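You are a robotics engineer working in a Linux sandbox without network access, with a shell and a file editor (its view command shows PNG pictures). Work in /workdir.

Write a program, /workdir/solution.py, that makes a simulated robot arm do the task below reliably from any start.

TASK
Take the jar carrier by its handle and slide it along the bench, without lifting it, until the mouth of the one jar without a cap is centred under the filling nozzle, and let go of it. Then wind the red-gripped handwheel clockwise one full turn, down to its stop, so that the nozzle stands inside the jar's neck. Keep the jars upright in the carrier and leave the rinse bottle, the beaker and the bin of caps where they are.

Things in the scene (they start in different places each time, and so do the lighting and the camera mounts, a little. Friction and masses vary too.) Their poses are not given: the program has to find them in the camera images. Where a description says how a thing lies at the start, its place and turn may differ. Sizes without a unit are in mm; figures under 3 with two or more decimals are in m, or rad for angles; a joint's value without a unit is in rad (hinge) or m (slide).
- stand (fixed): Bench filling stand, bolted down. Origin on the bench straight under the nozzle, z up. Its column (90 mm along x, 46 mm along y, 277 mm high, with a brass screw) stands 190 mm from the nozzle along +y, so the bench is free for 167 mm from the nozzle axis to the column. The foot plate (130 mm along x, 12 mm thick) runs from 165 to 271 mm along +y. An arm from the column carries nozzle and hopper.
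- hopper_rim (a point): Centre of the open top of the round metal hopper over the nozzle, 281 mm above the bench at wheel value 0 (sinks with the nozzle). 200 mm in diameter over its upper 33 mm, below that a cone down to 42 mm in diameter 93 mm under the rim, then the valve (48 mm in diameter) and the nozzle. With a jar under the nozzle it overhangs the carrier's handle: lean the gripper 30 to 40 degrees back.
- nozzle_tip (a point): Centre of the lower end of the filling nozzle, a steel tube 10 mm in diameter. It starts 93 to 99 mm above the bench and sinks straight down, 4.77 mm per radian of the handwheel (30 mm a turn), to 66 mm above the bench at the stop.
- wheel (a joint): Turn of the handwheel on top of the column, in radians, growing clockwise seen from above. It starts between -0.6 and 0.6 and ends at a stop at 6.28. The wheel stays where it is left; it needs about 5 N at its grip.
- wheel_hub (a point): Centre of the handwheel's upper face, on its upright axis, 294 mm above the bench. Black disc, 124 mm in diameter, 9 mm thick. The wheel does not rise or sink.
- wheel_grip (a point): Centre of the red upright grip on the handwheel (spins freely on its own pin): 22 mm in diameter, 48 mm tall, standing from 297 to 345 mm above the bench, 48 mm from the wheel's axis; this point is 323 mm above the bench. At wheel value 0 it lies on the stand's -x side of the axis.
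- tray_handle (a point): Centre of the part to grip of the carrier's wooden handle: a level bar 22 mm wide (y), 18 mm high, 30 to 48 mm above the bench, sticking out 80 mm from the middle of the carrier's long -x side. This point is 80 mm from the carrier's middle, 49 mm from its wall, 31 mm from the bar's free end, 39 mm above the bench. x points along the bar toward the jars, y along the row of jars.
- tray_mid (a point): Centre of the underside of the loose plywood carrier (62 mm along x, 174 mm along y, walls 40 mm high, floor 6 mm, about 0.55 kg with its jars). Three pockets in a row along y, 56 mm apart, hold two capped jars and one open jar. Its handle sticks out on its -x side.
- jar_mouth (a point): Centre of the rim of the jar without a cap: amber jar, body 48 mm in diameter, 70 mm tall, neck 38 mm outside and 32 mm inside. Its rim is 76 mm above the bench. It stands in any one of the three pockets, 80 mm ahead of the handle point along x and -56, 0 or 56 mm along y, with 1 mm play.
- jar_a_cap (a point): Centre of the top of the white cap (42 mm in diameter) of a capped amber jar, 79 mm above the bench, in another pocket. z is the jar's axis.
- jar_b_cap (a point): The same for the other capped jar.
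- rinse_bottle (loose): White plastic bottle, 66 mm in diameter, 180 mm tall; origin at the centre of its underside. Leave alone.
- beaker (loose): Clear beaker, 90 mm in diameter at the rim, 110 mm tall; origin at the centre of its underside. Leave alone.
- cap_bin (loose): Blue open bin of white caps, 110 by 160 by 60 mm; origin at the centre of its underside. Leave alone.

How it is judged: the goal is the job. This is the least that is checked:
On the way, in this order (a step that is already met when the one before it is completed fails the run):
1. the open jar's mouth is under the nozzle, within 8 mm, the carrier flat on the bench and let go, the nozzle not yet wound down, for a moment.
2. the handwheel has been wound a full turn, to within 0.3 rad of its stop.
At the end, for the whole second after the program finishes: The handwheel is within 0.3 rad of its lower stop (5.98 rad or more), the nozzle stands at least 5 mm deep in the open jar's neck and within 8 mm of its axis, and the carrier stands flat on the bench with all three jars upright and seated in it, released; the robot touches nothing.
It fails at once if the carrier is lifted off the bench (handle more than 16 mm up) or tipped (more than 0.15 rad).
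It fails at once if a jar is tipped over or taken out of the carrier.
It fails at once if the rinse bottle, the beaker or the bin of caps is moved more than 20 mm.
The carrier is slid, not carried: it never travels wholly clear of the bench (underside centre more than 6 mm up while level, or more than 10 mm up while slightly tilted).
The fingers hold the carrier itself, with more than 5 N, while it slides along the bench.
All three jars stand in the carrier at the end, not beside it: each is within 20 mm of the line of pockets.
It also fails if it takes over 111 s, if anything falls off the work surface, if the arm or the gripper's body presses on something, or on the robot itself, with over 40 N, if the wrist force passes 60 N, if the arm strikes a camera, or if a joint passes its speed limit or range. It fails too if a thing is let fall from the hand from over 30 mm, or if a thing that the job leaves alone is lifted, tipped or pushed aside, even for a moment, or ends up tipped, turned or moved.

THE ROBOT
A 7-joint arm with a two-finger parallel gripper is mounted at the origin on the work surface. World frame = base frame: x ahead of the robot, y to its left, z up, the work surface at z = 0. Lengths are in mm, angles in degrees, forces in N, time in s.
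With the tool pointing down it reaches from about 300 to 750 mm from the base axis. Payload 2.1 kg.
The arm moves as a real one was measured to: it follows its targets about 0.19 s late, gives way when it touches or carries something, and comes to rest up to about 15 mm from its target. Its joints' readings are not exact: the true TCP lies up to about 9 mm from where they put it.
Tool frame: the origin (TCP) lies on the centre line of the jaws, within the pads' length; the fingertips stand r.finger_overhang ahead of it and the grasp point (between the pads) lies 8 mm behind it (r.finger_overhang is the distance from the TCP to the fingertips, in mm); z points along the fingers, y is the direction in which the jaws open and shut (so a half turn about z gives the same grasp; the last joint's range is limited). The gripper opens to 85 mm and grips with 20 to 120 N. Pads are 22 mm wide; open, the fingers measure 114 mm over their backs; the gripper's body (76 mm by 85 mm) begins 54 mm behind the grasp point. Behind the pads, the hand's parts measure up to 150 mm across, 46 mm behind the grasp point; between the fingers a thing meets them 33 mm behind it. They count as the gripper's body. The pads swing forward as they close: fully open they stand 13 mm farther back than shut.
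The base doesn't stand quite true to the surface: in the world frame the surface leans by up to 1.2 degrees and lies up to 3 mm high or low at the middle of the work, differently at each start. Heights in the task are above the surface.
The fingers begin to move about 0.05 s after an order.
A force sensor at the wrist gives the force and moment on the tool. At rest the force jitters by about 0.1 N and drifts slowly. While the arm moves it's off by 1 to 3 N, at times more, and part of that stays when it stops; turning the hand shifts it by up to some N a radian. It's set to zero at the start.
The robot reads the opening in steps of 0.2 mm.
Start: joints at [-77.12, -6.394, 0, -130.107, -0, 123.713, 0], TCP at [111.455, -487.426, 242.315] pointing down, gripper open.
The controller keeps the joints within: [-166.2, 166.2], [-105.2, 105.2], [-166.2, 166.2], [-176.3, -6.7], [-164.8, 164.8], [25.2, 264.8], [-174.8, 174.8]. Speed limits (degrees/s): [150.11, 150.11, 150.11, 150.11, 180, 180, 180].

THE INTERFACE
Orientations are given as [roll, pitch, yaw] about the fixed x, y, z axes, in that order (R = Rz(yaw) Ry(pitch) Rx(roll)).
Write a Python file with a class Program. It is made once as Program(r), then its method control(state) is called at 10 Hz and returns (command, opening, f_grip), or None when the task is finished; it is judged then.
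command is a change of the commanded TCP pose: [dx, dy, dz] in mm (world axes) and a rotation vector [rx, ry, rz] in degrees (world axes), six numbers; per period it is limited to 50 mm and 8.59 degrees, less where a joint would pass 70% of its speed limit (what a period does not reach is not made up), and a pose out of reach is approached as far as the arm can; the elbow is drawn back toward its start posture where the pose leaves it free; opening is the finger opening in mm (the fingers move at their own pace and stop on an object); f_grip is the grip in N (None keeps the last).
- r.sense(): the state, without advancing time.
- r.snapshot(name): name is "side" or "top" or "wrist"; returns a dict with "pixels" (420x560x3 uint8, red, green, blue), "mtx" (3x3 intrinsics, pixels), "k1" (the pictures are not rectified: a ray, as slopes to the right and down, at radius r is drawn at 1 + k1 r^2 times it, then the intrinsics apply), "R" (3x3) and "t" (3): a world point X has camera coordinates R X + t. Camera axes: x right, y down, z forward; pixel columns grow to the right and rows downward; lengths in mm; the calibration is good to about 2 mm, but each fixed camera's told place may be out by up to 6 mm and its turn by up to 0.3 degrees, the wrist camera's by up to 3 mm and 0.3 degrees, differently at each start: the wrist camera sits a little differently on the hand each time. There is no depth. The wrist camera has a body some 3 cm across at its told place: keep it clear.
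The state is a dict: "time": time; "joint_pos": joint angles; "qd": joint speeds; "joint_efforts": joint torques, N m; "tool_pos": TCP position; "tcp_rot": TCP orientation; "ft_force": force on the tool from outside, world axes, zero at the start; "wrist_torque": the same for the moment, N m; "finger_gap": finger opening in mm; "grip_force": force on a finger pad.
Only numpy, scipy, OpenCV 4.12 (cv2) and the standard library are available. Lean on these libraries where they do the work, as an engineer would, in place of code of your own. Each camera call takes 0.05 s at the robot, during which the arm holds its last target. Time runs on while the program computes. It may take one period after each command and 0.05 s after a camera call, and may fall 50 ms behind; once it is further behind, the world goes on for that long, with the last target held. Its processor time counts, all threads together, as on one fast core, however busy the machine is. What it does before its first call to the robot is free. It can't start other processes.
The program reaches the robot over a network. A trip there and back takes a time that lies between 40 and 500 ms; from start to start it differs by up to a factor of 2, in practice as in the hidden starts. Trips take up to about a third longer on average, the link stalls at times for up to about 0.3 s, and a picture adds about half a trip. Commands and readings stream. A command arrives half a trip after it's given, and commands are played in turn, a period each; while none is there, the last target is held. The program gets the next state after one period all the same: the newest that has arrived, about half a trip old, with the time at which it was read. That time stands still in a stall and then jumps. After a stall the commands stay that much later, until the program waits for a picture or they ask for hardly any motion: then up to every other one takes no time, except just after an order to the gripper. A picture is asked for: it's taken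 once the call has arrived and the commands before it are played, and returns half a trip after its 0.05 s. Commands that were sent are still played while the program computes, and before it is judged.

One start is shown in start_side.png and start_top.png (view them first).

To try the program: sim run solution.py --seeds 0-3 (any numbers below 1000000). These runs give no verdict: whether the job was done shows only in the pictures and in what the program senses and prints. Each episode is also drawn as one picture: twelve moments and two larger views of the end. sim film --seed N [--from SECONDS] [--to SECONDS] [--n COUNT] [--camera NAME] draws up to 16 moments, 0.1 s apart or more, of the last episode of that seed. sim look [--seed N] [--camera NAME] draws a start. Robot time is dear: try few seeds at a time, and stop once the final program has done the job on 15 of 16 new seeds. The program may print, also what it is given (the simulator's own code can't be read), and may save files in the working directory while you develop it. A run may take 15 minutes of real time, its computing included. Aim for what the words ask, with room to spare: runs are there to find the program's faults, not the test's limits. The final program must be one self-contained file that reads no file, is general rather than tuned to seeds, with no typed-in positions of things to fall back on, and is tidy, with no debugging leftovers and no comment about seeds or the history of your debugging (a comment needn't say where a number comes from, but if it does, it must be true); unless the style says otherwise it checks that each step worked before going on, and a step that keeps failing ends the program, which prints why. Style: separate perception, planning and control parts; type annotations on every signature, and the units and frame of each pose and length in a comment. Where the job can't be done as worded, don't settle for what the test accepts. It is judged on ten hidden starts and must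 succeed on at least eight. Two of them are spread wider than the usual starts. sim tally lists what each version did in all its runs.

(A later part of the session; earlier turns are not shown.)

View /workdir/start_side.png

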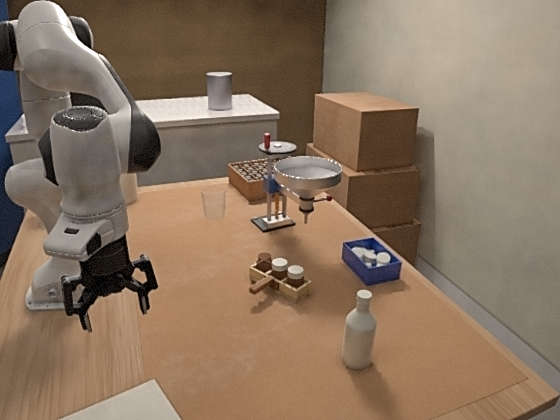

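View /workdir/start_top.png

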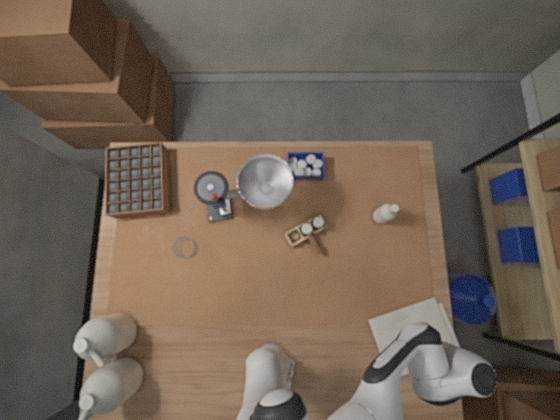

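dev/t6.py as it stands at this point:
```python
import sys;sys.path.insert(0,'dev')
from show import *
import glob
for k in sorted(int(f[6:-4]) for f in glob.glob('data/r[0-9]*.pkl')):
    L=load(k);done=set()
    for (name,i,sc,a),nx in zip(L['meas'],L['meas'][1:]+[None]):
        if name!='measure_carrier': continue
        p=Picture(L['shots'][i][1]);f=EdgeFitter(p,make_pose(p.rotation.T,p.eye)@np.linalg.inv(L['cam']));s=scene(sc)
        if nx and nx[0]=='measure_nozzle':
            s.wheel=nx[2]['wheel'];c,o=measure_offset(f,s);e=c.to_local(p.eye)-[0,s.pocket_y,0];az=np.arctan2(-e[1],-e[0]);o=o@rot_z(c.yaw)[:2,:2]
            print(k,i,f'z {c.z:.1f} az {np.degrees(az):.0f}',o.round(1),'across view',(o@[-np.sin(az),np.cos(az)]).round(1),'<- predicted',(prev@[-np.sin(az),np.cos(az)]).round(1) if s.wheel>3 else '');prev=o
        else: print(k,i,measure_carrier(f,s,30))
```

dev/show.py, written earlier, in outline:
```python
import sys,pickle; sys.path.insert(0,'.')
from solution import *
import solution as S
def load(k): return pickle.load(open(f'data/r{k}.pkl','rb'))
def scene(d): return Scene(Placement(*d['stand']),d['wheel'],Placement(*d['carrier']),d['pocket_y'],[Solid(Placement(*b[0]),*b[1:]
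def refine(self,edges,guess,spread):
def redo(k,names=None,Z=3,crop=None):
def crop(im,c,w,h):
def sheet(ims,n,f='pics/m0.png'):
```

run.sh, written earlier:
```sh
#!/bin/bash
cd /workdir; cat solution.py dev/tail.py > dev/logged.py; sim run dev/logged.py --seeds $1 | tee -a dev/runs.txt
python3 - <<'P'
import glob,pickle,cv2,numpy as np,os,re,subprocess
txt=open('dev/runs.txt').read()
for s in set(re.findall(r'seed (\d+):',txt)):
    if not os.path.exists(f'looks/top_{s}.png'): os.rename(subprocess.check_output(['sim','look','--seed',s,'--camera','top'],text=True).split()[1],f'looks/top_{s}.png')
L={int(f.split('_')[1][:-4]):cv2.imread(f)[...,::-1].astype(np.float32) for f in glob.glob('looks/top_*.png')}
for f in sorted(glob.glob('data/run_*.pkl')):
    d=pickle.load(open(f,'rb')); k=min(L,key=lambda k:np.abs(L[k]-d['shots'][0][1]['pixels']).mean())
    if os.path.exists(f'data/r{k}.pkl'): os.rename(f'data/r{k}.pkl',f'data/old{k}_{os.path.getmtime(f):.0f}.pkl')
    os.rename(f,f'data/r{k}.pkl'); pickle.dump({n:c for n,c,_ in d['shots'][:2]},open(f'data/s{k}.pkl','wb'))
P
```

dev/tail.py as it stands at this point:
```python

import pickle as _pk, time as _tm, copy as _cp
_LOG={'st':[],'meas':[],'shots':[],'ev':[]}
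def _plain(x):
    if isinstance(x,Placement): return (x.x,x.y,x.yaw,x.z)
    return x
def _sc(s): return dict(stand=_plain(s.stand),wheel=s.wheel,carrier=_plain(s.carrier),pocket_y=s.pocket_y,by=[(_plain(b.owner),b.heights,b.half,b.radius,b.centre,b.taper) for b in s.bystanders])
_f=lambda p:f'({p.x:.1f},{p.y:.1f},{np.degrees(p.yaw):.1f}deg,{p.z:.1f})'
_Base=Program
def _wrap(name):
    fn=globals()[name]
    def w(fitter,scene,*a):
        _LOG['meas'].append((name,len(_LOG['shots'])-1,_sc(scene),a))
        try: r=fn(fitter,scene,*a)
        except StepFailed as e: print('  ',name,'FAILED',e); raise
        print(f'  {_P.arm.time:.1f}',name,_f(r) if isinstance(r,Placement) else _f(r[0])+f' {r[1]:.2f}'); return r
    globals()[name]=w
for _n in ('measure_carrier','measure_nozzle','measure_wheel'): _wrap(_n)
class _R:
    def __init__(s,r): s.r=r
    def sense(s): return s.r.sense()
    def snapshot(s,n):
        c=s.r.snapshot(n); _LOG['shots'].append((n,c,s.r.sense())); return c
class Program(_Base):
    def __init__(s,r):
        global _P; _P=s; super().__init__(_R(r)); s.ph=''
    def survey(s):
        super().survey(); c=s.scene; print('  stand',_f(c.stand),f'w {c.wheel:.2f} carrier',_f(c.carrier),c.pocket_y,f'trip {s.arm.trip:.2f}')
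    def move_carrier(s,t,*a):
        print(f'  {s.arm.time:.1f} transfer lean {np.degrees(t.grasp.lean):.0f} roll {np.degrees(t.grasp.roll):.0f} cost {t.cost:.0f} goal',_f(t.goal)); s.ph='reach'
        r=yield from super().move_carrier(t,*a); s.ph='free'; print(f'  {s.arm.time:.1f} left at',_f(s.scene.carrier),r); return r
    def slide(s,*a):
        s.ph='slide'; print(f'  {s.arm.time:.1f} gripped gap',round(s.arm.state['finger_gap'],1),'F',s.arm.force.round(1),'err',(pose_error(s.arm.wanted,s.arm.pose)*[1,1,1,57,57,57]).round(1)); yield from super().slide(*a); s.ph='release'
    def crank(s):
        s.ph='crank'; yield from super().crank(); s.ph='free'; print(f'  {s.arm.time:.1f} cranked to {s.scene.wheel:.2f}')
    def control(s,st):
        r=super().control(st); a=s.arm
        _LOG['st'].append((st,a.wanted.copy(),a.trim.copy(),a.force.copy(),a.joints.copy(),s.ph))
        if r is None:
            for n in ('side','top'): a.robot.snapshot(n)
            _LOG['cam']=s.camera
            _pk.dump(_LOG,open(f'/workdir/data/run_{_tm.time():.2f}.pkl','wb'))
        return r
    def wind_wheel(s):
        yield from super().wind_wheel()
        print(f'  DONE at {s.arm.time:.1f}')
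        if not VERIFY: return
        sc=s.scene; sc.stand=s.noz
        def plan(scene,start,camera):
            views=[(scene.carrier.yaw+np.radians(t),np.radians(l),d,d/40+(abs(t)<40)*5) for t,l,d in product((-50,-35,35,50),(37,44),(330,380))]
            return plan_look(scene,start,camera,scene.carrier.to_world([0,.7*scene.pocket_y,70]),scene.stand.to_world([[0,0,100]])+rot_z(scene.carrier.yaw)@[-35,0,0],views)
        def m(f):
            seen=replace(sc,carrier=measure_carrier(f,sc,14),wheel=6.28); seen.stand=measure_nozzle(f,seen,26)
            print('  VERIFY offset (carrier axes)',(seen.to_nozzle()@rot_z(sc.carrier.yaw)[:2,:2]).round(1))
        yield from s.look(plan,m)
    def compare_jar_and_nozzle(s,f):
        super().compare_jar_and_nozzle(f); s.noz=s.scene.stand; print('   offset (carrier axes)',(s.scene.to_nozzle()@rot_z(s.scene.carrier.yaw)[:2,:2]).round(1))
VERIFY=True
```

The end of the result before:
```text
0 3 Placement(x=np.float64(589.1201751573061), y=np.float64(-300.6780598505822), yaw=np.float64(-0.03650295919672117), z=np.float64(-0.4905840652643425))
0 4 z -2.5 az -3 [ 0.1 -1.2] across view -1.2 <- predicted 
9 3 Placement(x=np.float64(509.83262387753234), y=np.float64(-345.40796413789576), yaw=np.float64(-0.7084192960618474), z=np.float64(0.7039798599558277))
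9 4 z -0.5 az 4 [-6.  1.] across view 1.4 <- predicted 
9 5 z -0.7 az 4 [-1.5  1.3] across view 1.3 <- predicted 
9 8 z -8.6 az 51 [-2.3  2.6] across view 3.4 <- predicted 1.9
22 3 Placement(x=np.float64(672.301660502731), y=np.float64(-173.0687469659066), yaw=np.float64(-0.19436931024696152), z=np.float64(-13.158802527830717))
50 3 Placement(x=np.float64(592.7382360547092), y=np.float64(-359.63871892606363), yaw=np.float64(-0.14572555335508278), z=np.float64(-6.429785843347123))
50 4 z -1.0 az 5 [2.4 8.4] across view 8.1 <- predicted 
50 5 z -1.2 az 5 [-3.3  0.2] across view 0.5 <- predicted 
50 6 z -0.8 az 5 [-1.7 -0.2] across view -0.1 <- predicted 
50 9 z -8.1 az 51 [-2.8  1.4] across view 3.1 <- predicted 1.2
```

```bash
cd /workdir; python3 - <<'E'
s=open('dev/tail.py').read()
s=s.replace("""            seen=replace(sc,carrier=measure_carrier(f,sc,14),wheel=6.28); seen.stand=measure_nozzle(f,seen,26)
            print('  VERIFY offset (carrier axes)',(seen.to_nozzle()@""","""            _,o=measure_offset(f,replace(sc,wheel=6.28))
            print('  VERIFY offset (carrier axes)',(o@""")
open('dev/tail.py','w').write(s)
E
dev/run.sh 22,29,48,24
```

```text
seed 22: ran (86.33 s, 3.73 s of it while the program computed)
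  peaks (forces smoothed over 0.04 s; joint_speed as a share of its limit): {'wrist_N': 16.35, 'joint_speed': 0.41}
  printed:
      stand (480.0,-148.0,-1.0deg,0.0) w -0.00 carrier (672.0,-172.0,-12.0deg,0.0) -56.0 trip 0.27
      6.4 measure_carrier (672.3,-173.1,-11.1deg,-13.2)
      6.4 transfer lean -20 roll 48 cost 53 goal (407.6,-259.1,23.0deg,-13.2)
      14.4 gripped gap 24.0 F [0.3 0.2 0. ] err [-0.5 -3.1 -3.1 -0.5  0.3  0.1]
      22.6 left at (409.0,-256.8,23.6deg,-13.8) True
      26.1 measure_carrier (420.7,-263.3,16.5deg,-2.8)
      26.1 transfer lean 46 roll 0 cost 9 goal (445.6,-103.8,37.9deg,-2.8)
      32.6 gripped gap 21.1 F [-1.7  0.9  1. ] err [-0.8 -0.  -0.4 -0.   0.2  0.1]
      38.4 left at (448.9,-104.4,36.4deg,-4.1) True
      41.0 measure_carrier (447.9,-104.2,36.8deg,-6.5)
      41.0 measure_nozzle (476.9,-147.0,-1.0deg,-6.5)
       offset (carrier axes) [-2.5  4.7]
    41.0 s: the open jar stands 5.3 mm from the nozzle's axis.
      41.0 transfer lean 46 roll 0 cost 7 goal (444.1,-102.1,36.4deg,-4.1)
      46.0 gripped gap 21.1 F [-2.6  0.4  2.8] err [-0.9 -1.6 -0.8  0.1 -0.1 -0.1]
      52.9 left at (444.4,-103.5,35.6deg,-4.7) True
      55.4 measure_carrier (444.3,-104.2,35.2deg,-6.4)
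      55.4 measure_nozzle (476.6,-147.2,-1.0deg,-6.4)
       offset (carrier axes) [1.5 2.4]
    55.4 s: the open jar stands 2.8 mm from the nozzle's axis.
      61.6 measure_wheel (489.5,-153.3,-1.0deg,-3.5) -0.01
      74.6 cranked to 6.36
      78.5 measure_wheel (489.7,-153.2,-1.0deg,-4.3) 6.33
    78.5 s: the wheel stands at 6.33 rad.
      DONE at 78.5
      83.6 measure_carrier (442.3,-106.9,34.4deg,-10.6)
      83.6 measure_nozzle (471.5,-150.6,-1.0deg,-10.6)
      VERIFY offset (carrier axes) [-1.7  3.2]
seed 29: ran (75.18 s, 2.44 s of it while the program computed)
  peaks (forces smoothed over 0.04 s; joint_speed as a share of its limit): {'wrist_N': 15.5, 'joint_speed': 0.47}
  printed:
      stand (688.0,52.0,6.0deg,0.0) w -0.45 carrier (548.0,-152.0,-12.0deg,0.0) -56.0 trip 0.42
      7.3 measure_carrier (548.5,-154.5,-13.3deg,4.5)
      7.3 transfer lean 46 roll 0 cost 31 goal (660.6,100.8,29.3deg,4.5)
      14.1 gripped gap 20.9 F [0.1 0.4 0.4] err [-0.2 -0.1 -1.1  0.3 -0.  -0.2]
      21.5 left at (658.6,102.3,29.0deg,-1.7) True
      25.1 measure_carrier (660.5,105.0,31.2deg,-1.2)
      25.1 measure_nozzle (702.0,50.7,6.0deg,-1.2)
       offset (carrier axes) [ 5.  -9.7]
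    25.1 s: the open jar stands 10.9 mm from the nozzle's axis.
      25.1 transfer lean 46 roll 0 cost 25 goal (667.6,96.2,29.0deg,-1.7)
      31.1 gripped gap 21.1 F [-1.6 -0.2  1.2] err [-0.8 -0.  -0.4  0.1  0.3 -0.1]
      37.3 left at (667.5,97.1,29.4deg,-2.0) True
      41.5 measure_carrier (670.1,100.0,31.7deg,-1.3)
      41.5 measure_nozzle (701.3,51.0,6.0deg,-1.3)
       offset (carrier axes) [-1.9 -0.3]
    41.5 s: the open jar stands 1.9 mm from the nozzle's axis.
      46.5 measure_wheel (697.7,46.5,6.0deg,-0.5) -0.40
      61.4 cranked to 6.28
      66.8 measure_wheel (697.6,43.4,6.0deg,-3.2) 6.31
    66.8 s: the wheel stands at 6.31 rad.
      DONE at 66.8
      72.1 measure_carrier (668.4,99.0,31.8deg,-2.9)
      72.1 measure_nozzle (695.7,47.6,6.0deg,-2.9)
      VERIFY offset (carrier axes) [-4.4 -0.9]
seed 48: ran (84.19 s, 3.7 s of it while the program computed)
  peaks (forces smoothed over 0.04 s; joint_speed as a share of its limit): {'wrist_N': 15.64, 'joint_speed': 0.38}
  printed:
      stand (480.0,-68.0,7.0deg,0.0) w 0.28 carrier (660.0,-140.0,36.0deg,0.0) 56.0 trip 0.29
      6.7 measure_carrier (660.9,-147.0,33.3deg,-10.4)
      6.7 transfer lean 54 roll 0 cost 19 goal (561.7,-236.3,32.0deg,-10.4)
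      13.5 gripped gap 21.3 F [-1.8  0.5  2.9] err [-0.5  0.2  1.4  0.3 -0.2  0.1]
      21.2 left at (559.0,-239.5,30.2deg,-10.3) True
      24.6 measure_carrier (561.9,-240.0,31.3deg,-8.6)
      24.6 transfer lean 40 roll 0 cost 6 goal (520.9,-106.2,46.9deg,-8.6)
      30.0 gripped gap 21.1 F [-0.8  0.6  0.6] err [-1.  -1.4 -0.6  0.2 -0.1 -0.1]
      36.6 left at (521.5,-107.9,45.0deg,-10.1) True
      39.3 measure_carrier (522.9,-107.6,45.3deg,-10.9)
      39.3 measure_nozzle (472.4,-67.9,7.0deg,-10.9)
       offset (carrier axes) [-7.1  7.7]
    39.3 s: the open jar stands 10.5 mm from the nozzle's axis.
      39.3 transfer lean 40 roll 0 cost 4 goal (511.0,-107.5,45.0deg,-10.1)
      44.3 gripped gap 21.1 F [-1.   0.2  0.5] err [-0.6 -1.  -1.   0.1  0.  -0. ]
      51.6 left at (509.6,-109.9,43.8deg,-11.1) True
      54.2 measure_carrier (511.5,-109.9,43.8deg,-10.7)
      54.2 measure_nozzle (472.0,-68.3,7.0deg,-10.7)
       offset (carrier axes) [0.4 1.2]
    54.2 s: the open jar stands 1.2 mm from the nozzle's axis.
      59.7 measure_wheel (484.8,-72.4,7.0deg,-8.1) 0.29
      72.4 cranked to 6.42
      76.6 measure_wheel (484.2,-71.4,7.0deg,-8.4) 6.36
    76.6 s: the wheel stands at 6.36 rad.
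      DONE at 76.6
      81.5 measure_carrier (512.0,-112.9,43.6deg,-13.8)
      81.5 measure_nozzle (470.2,-67.6,7.0deg,-13.8)
      VERIFY offset (carrier axes) [1.1 6.3]
seed 24: ran (98.43 s, 3.6 s of it while the program computed)
  peaks (forces smoothed over 0.04 s; joint_speed as a share of its limit): {'wrist_N': 15.18, 'joint_speed': 0.39}
  printed:
      stand (504.0,-136.0,0.0deg,0.0) w 0.09 carrier (512.0,-188.0,8.0deg,0.0) 56.0 trip 0.31
      6.7 measure_carrier (516.0,-180.3,0.9deg,-8.5)
      6.7 transfer lean 46 roll 0 cost 10 goal (513.6,-191.2,9.9deg,-8.5)
      13.0 gripped gap 21.1 F [-1.5  0.2  2. ] err [-0.9 -1.1 -1.3 -0.1  0.2 -0. ]
      17.2 left at (515.3,-189.5,9.5deg,-9.6) True
      19.9 measure_carrier (516.5,-192.3,9.8deg,-9.6)
      19.9 measure_nozzle (508.2,-146.1,-0.0deg,-9.6)
       offset (carrier axes) [-1.4 -9.2]
    19.9 s: the open jar stands 9.3 mm from the nozzle's axis.
      19.9 transfer lean 46 roll 0 cost 7 goal (515.4,-198.8,9.5deg,-9.6)
      25.2 gripped gap 21.1 F [-1.5 -0.2  2.3] err [-0.1 -0.  -1.4  0.   0.1  0.1]
      33.1 left at (517.4,-200.5,9.5deg,-10.9) True
      35.9 measure_carrier (520.0,-203.6,9.6deg,-10.1)
      35.9 measure_nozzle (509.4,-145.8,-0.0deg,-10.1)
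       offset (carrier axes) [-2.   2.5]
    35.9 s: the open jar stands 3.2 mm from the nozzle's axis.
      35.9 transfer lean 46 roll 0 cost 7 goal (514.9,-198.3,9.5deg,-10.9)
      41.0 gripped gap 21.1 F [-2.3 -0.   3.1] err [ 0.1 -0.  -1.3  0.   0.   0. ]
      47.7 left at (515.7,-199.1,8.5deg,-12.2) True
      50.7 measure_carrier (519.1,-202.9,8.2deg,-9.9)
      50.7 measure_nozzle (509.4,-145.6,-0.0deg,-9.9)
       offset (carrier axes) [-2.5  1.7]
    50.7 s: the open jar stands 3.1 mm from the nozzle's axis.
      50.7 transfer lean 46 roll 0 cost 7 goal (512.9,-197.7,8.5deg,-12.2)
      56.0 gripped gap 21.1 F [-1.6 -0.1  2.2] err [-0.8 -1.2 -0.3 -0.1 -0.  -0. ]
      61.0 left at (514.3,-197.8,8.5deg,-13.0) True
      63.9 measure_carrier (518.3,-202.2,7.6deg,-10.0)
      63.9 measure_nozzle (509.2,-145.7,-0.0deg,-10.0)
       offset (carrier axes) [-2.8  0.9]
    63.9 s: the open jar stands 2.9 mm from the nozzle's axis.
      71.7 measure_wheel (513.5,-154.6,-0.0deg,-0.4) 0.09
      84.6 cranked to 6.39
      88.6 measure_wheel (513.8,-154.7,-0.0deg,-1.4) 6.30
    88.6 s: the wheel stands at 6.30 rad.
      DONE at 88.6
      95.7 measure_carrier (518.7,-204.4,7.7deg,-13.4)
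      95.7 measure_nozzle (511.5,-139.6,0.0deg,-13.4)
      VERIFY offset (carrier axes) [1.1 8. ]
seed 22 drawn, picture: /workdir/pics/film_38_22.png
seed 24 drawn, picture: /workdir/pics/film_38_24.png
seed 29 drawn, picture: /workdir/pics/film_38_29.png
seed 48 drawn, picture: /workdir/pics/film_38_48.png
4 run
```

```bash
cd /workdir; python3 dev/t6.py | grep -v Placement; python3 -c "
import sys;sys.path.insert(0,'dev')
from show import *
N=('measure_carrier','measure_nozzle')
a=[]
for k in (22,29,48,24):
    L=load(k)
    for name,i,sc,_ in [m for m in L['meas'] if m[0]=='measure_nozzle'][-2:]:
        p=Picture(L['shots'][i][1]);im=cv2.resize(L['shots'][i][1]['pixels'][...,::-1],None,fx=3.5,fy=3.5,interpolation=cv2.INTER_CUBIC)
        a.append(crop(im,p.project(Placement(*sc['stand']).to_world([0,0,85]))*3.5,450,560))
sheet(a[::2]+a[1::2],4);trace(24,25,34,3);trace(22,13,23,5)"; sim film --seed 22 --from 11 --to 25 --n 12
```

View /workdir/pics/m0.png

```text
0 4 z -2.5 az -3 [ 0.1 -1.2] across view -1.2 <- predicted 
9 4 z -0.5 az 4 [-6.  1.] across view 1.4 <- predicted 
9 5 z -0.7 az 4 [-1.5  1.3] across view 1.3 <- predicted 
9 8 z -8.6 az 51 [-2.3  2.6] across view 3.4 <- predicted 1.9
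22 5 z -6.5 az -3 [-2.5  4.7] across view 4.5 <- predicted 
22 6 z -6.4 az -3 [1.5 2.4] across view 2.4 <- predicted 
22 9 z -10.6 az 50 [-1.8  3.1] across view 3.4 <- predicted 0.4
24 4 z -9.6 az 3 [-1.5 -9.2] across view -9.1 <- predicted 
24 5 z -10.1 az 3 [-2.   2.5] across view 2.6 <- predicted 
24 6 z -9.9 az 3 [-2.6  1.7] across view 1.9 <- predicted 
24 7 z -10.0 az 4 [-2.8  0.8] across view 1.0 <- predicted 
24 10 z -13.4 az 52 [1. 8.] across view 4.1 <- predicted 2.7
29 4 z -1.2 az -24 [ 4.6 -9.9] across view -7.1 <- predicted 
29 5 z -1.3 az -24 [-1.9 -0.2] across view -1.0 <- predicted 
29 8 z -2.9 az -53 [-4.4 -0.7] across view -4.0 <- predicted -1.7
48 5 z -10.9 az 4 [-7.1  7.7] across view 8.1 <- predicted 
48 6 z -10.7 az 4 [0.4 1.2] across view 1.2 <- predicted 
48 9 z -13.8 az 52 [1.1 6.3] across view 3.1 <- predicted 0.4
50 4 z -1.0 az 5 [2.4 8.4] across view 8.1 <- predicted 
50 5 z -1.2 az 5 [-3.3  0.2] across view 0.5 <- predicted 
50 6 z -0.8 az 5 [-1.7 -0.2] across view -0.1 <- predicted 
50 9 z -8.1 az 51 [-2.8  1.4] across view 3.1 <- predicted 1.2
25.0 reach [ 428.6 -204.    29.8] e [ 0.   0.1  1.3 -0.  -0.1 -0. ] trim [ 6.6 -0.3  2.2] F [-1.8 -1.2  3.2] M [-0.   0.7 -0.3] g 21.1 60 [120.7 144.2]
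25.3 slide [ 428.6 -204.    29.8] e [ 0.   4.7  1.4 -0.  -0.1 -0.1] trim [ 6.6 -0.3  1.9] F [-1.5 -0.2  2.2] M [0.2 0.9 0.1] g 21.1 59 [120.7 144.2]
25.6 slide [ 428.6 -204.    29.8] e [-0.   9.4  1.4 -0.  -0.1 -0.1] trim [ 6.6 -0.3  1.6] F [-1.6 -0.1  2.3] M [0.2 0.9 0.1] g 21.1 59 [120.7 144.2]
25.8 slide [ 428.6 -204.    29.8] e [-0.   9.4  1.4 -0.  -0.1 -0.1] trim [ 6.6 -0.3  1.2] F [-1.9  0.   2.4] M [0.2 1.  0.1] g 21.1 59 [120.7 144.2]
26.2 slide [ 429.  -204.4   29.8] e [ 0.4  8.9  1.4 -0.  -0.1 -0.1] trim [ 6.6 -0.3  0.9] F [-2.3  1.5  2.5] M [0.5 1.1 0.6] g 21.1 60 [120.7 144.2]
26.5 slide [ 429.1 -204.5   29.8] e [ 0.4  8.9  1.4 -0.  -0.1 -0.1] trim [ 6.3 -6.4  0.6] F [-2.3  1.6  2.6] M [0.6 1.  0.6] g 21.1 60 [120.7 144.2]
26.7 slide [ 429.1 -204.5   29.8] e [ 0.4  8.9  1.4 -0.  -0.1 -0.1] trim [ 6.3 -6.4  0.3] F [-2.5  1.4  2.9] M [0.5 1.  0.6] g 21.1 60 [120.7 144.2]
27.1 slide [ 430.3 -206.6   29.6] e [ 1.7  6.7  1.2 -0.1 -0.2  0.1] trim [ 6.3 -6.4 -0. ] F [-1.7  2.1  2.4] M [0.8 0.9 0.7] g 21.1 60 [120.4 144. ]
27.4 slide [ 431.2 -208.    29.4] e [ 2.5  5.4  1.  -0.1 -0.4  0.1] trim [  4.7 -10.3  -0.3] F [-1.7  2.4  2.8] M [0.8 0.9 0.7] g 21.1 60 [120.2 143.9]
27.7 slide [ 431.2 -208.    29.4] e [ 2.5  5.4  1.  -0.1 -0.4  0.1] trim [  4.7 -10.3  -0.5] F [-1.9  2.4  3. ] M [0.8 0.8 0.8] g 21.1 60 [120.2 143.8]
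28.0 slide [ 431.3 -208.7   29.3] e [ 2.6  4.7  0.9 -0.1 -0.4  0.3] trim [  4.7 -10.3  -0.8] F [-0.5  2.7  2.3] M [0.9 0.8 0.8] g 21.1 59 [120.  143.7]
28.3 slide [ 431.6 -211.    29.1] e [ 3.   2.3  0.6 -0.1 -0.6  0.3] trim [  4.7 -10.3  -1.1] F [-0.5  2.9  2.6] M [0.9 0.7 0.8] g 21.1 59 [119.6 143.4]
28.5 slide [ 431.6 -211.1   29.1] e [ 3.   2.3  0.6 -0.1 -0.6  0.3] trim [  3.  -12.2  -1.4] F [-0.6  2.8  2.5] M [0.9 0.7 0.8] g 21.1 59 [119.6 143.4]
28.8 slide [ 431.6 -211.1   29. ] e [ 3.   2.2  0.6 -0.1 -0.6  0.3] trim [  3.  -12.2  -1.7] F [-0.5  2.8  2.3] M [0.9 0.7 0.8] g 21.1 60 [119.6 143.4]
29.1 slide [ 431.5 -212.1   28.9] e [ 2.8  1.3  0.5 -0.1 -0.7  0.3] trim [  3.  -12.2  -2. ] F [0.2 2.8 2. ] M [0.9 0.6 0.7] g 21.1 59 [119.5 143.3]
29.5 slide [ 431.1 -214.    28.8] e [ 2.5 -0.6  0.3 -0.  -0.8  0.2] trim [  1.4 -11.9  -2.4] F [0.  2.8 2.4] M [0.8 0.6 0.7] g 21.1 59 [119.3 143.2]
29.8 slide [ 431.1 -214.    28.7] e [ 2.5 -0.6  0.3 -0.  -0.8  0.2] trim [  1.4 -11.9  -2.7] F [-0.3  3.   2.8] M [0.9 0.6 0.8] g 21.1 60 [119.3 143.1]
30.1 slide [ 431.1 -214.    28.7] e [ 2.5 -0.7  0.2 -0.  -0.8  0.2] trim [  1.4 -11.9  -2.9] F [-0.   2.9  2.7] M [0.9 0.5 0.8] g 21.1 60 [119.3 143.1]
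30.4 slide [ 430.7 -214.9   28.6] e [ 2.1 -1.5  0.1  0.  -0.9  0. ] trim [  1.4 -11.9  -3.2] F [0.6 2.4 2.6] M [0.7 0.4 0.7] g 21.1 59 [119.3 143. ]
30.7 slide [ 430.7 -215.    28.5] e [ 2.  -1.6  0.1  0.1 -0.9 -0. ] trim [  0.1 -10.7  -3.5] F [0.2 2.9 2.9] M [0.8 0.4 0.7] g 21.1 59 [119.3 143. ]
31.0 slide [ 430.7 -215.    28.5] e [ 2.  -1.6  0.   0.1 -0.9 -0. ] trim [  0.1 -10.7  -3.6] F [-0.2  3.1  3.2] M [0.9 0.4 0.8] g 21.1 59 [119.3 143. ]
31.2 slide [ 430.6 -215.    28.5] e [ 2.  -1.6  0.   0.1 -0.9 -0. ] trim [  0.1 -10.7  -3.7] F [-0.6  3.4  3.7] M [0.9 0.4 0.9] g 21.1 60 [119.3 142.9]
31.6 release [ 430.6 -215.    28.4] e [ 2.  -1.6 -0.   0.1 -0.9 -0. ] trim [  0.1 -10.7  -3.7] F [-0.7  3.4  3.8] M [0.9 0.4 0.9] g 21.1 60 [119.3 142.9]
31.9 release [ 430.5 -215.3   28.3] e [ 1.8 -1.9 -0.2  0.1 -0.9 -0.1] trim [  0.1 -10.7  -3.7] F [ 0.8  0.8 -0.3] M [-0.1  0.9  0.1] g 26.9 0 [119.3 142.9]
32.2 release [ 425.5 -220.4   24.5] e [ 1.6 -6.3 -8.6  0.  -0.6 -0.6] trim [ 0.  -7.8 -2.7] F [-0.1 -0.3  0.3] M [-0.1  1.   0. ] g 54.0 0 [119.3 142.9]
32.5 release [ 425.6 -220.9   24.3] e [ 20.   -3.7 -26.8   0.   -0.6  -0.6] trim [ 0.  -4.8 -1.7] F [ 0.2  0.  -0. ] M [-0.1  1.   0. ] g 54.0 0 [119.3 142.9]
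32.8 release [ 425.6 -220.9   24.3] e [ 38.3  -0.6 -44.6   0.   -0.6  -0.6] trim [ 0.  -2.9 -1. ] F [-0.   0.1  0. ] M [-0.1  1.   0. ] g 54.0 0 [119.3 142.9]
33.1 free [ 418.1 -221.5   29.3] e [ 35.2  -0.1 -46.6  -0.1  -0.2   0.3] trim [ 0.  -1.8 -0.6] F [ 0.9  0.4 -0.3] M [-0.1  1.   0. ] g 54.0 0 [116.7 142.9]
33.6 free [ 390.1 -223.9   64. ] e [  4.3 -22.4 -45.9  -0.6  -1.7  -0.4] trim [ 0.  -1.1 -0.4] F [ 0.1 -0.1  0.2] M [-0.1  1.   0. ] g 54.0 0 [109.9 143.4]
33.9 free [ 387.5 -221.7   68. ] e [  1.  -43.1 -85.   -0.   -2.6  -0.1] trim [ 0.  -0.7 -0.2] F [ 0.5 -0.  -0.2] M [-0.2  1.   0. ] g 84.7 0 [109.  143.4]
13.4 reach [ 581.  -152.3   24.7] e [ 1.   2.6 -0.1  0.2 -0.  -0. ] trim [-2.6  1.3  4.5] F [0.6 0.7 1.7] M [-0.5 -0.2 -0.2] g 46.0 1 [22.8 92.4]
13.9 reach [ 581.  -153.1   25.5] e [ 1.   1.8  0.7  0.3 -0.1 -0.1] trim [-2.6  1.3  4.5] F [ 0.1 -0.1 -0.1] M [-0.6 -0.3 -0.2] g 46.0 1 [22.8 92.4]
14.4 slide [ 580.6 -151.8   27.9] e [ 2.   3.1  3.1  0.5 -0.3 -0.1] trim [-2.6  1.3  4.3] F [0.3 0.2 0. ] M [-0.2 -0.4 -0.3] g 24.0 58 [22.8 92.4]
14.9 slide [ 580.6 -151.8   27.9] e [33.8  3.1  3.1  0.5 -0.3 -0.1] trim [-2.6  1.3  2.9] F [ 0.2 -0.2  0.3] M [-0.3 -0.4 -0.3] g 24.0 58 [22.8 92.4]
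15.4 slide [ 568.9 -153.5   26.3] e [35.5  2.5  1.4  0.5 -0.7 -0.5] trim [-2.6  1.3  2. ] F [ 2.  -0.9  2.5] M [-0.  -0.8 -0.6] g 24.0 59 [22.8 94.3]
15.9 slide [ 541.6 -155.3   26.8] e [24.8 11.6  1.9  0.5 -0.6 -3.2] trim [-2.6  1.3  1.2] F [ 1.6 -1.2  1.5] M [-0.3 -0.7 -0.5] g 24.0 59 [22.8 96.6]
16.4 slide [ 537.3 -156.4   26.2] e [50.5 30.3  1.4  1.  -1.2 -7.4] trim [-2.6  1.3  0.3] F [2.1 0.4 1.6] M [-0.2 -0.7 -0.6] g 24.0 58 [22.8 96.7]
16.9 slide [ 515.2 -171.6   24.9] e [66.7 40.3  0.   0.9 -2.  -9.7] trim [-2.6  1.3 -0.2] F [2.  1.1 2.1] M [ 0.3 -0.8 -0.6] g 24.0 59 [20.2 95.3]
17.4 slide [ 480.2 -195.1   24.5] e [ 72.6  43.7  -0.3   1.1  -2.1 -10.7] trim [-2.6  1.3 -0.4] F [1.7 1.3 2.7] M [ 0.5 -0.8 -0.7] g 24.0 59 [16.2 92.3]
17.9 slide [ 438.5 -222.5   24.4] e [ 69.1  41.5  -0.4   1.2  -2.2 -10.1] trim [-2.6  1.3 -0.3] F [2.8 0.5 4.8] M [ 0.7 -0.8 -0.7] g 24.0 60 [11.4 89.8]
18.4 slide [ 399.2 -247.9   24.4] e [59.9 35.9 -0.4  1.3 -2.2 -8.7] trim [-2.6  1.3 -0.3] F [2.9 0.6 4.8] M [ 0.9 -0.8 -0.8] g 24.0 60 [ 6.8 88.5]
18.9 slide [ 366.6 -268.4   24.7] e [43.9 26.2 -0.1  1.4 -2.2 -6.3] trim [-2.6  1.3  0.1] F [2.9 0.4 4.3] M [ 1.  -0.7 -0.8] g 24.0 61 [ 3.1 88.3]
19.4 slide [ 341.7 -283.3   25.8] e [20.6 12.5  1.   1.6 -2.  -3.2] trim [-2.6  1.3  0.3] F [2.7 0.5 3.6] M [ 0.9 -0.7 -0.8] g 24.0 60 [ 0.4 88.3]
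19.9 slide [ 332.7 -288.2   26.4] e [11.6  7.6  1.5  1.8 -1.8 -2.2] trim [-10.9  -4.7   0.3] F [2.6 0.5 3.8] M [ 0.7 -0.7 -0.7] g 24.0 60 [-0.2 88.3]
20.4 slide [ 331.9 -288.8   26.4] e [10.9  6.9  1.6  1.6 -1.6 -1.7] trim [-10.9  -4.7   0.3] F [2.8 1.  4.3] M [ 0.9 -0.7 -0.8] g 24.0 60 [-0.2 88.3]
20.9 release [ 322.7 -294.4   27.2] e [ 1.7  1.4  2.4  1.8 -1.5 -1.8] trim [-10.9  -4.7   0.4] F [2.3 0.4 4. ] M [ 0.8 -0.6 -0.6] g 24.0 60 [-0.2 88.3]
21.4 release [ 321.4 -295.    26.8] e [ 0.4  0.7  2.   1.6 -1.3 -1.5] trim [-10.9  -4.7   0.4] F [-0.2 -0.6 -0.7] M [-0.6 -0.6 -0.1] g 32.3 0 [-0.3 88.4]
21.9 release [ 318.2 -293.5   28.1] e [-16.3  13.9 -11.1   1.7  -0.7  -1.5] trim [-5.7 -2.4  0.2] F [1.9 1.  2.2] M [ 0.1 -0.6 -0.6] g 46.0 2 [-0.3 88.1]
22.4 release [ 319.9 -295.3   28.9] e [-38.2  32.6 -35.6   1.3  -0.8  -1.3] trim [-2.5 -1.1  0.1] F [-2.2  0.3 -2. ] M [-0.6 -0.5  0. ] g 46.0 0 [-0.3 88.1]
picture: /workdir/pics/part_0_22.png
```

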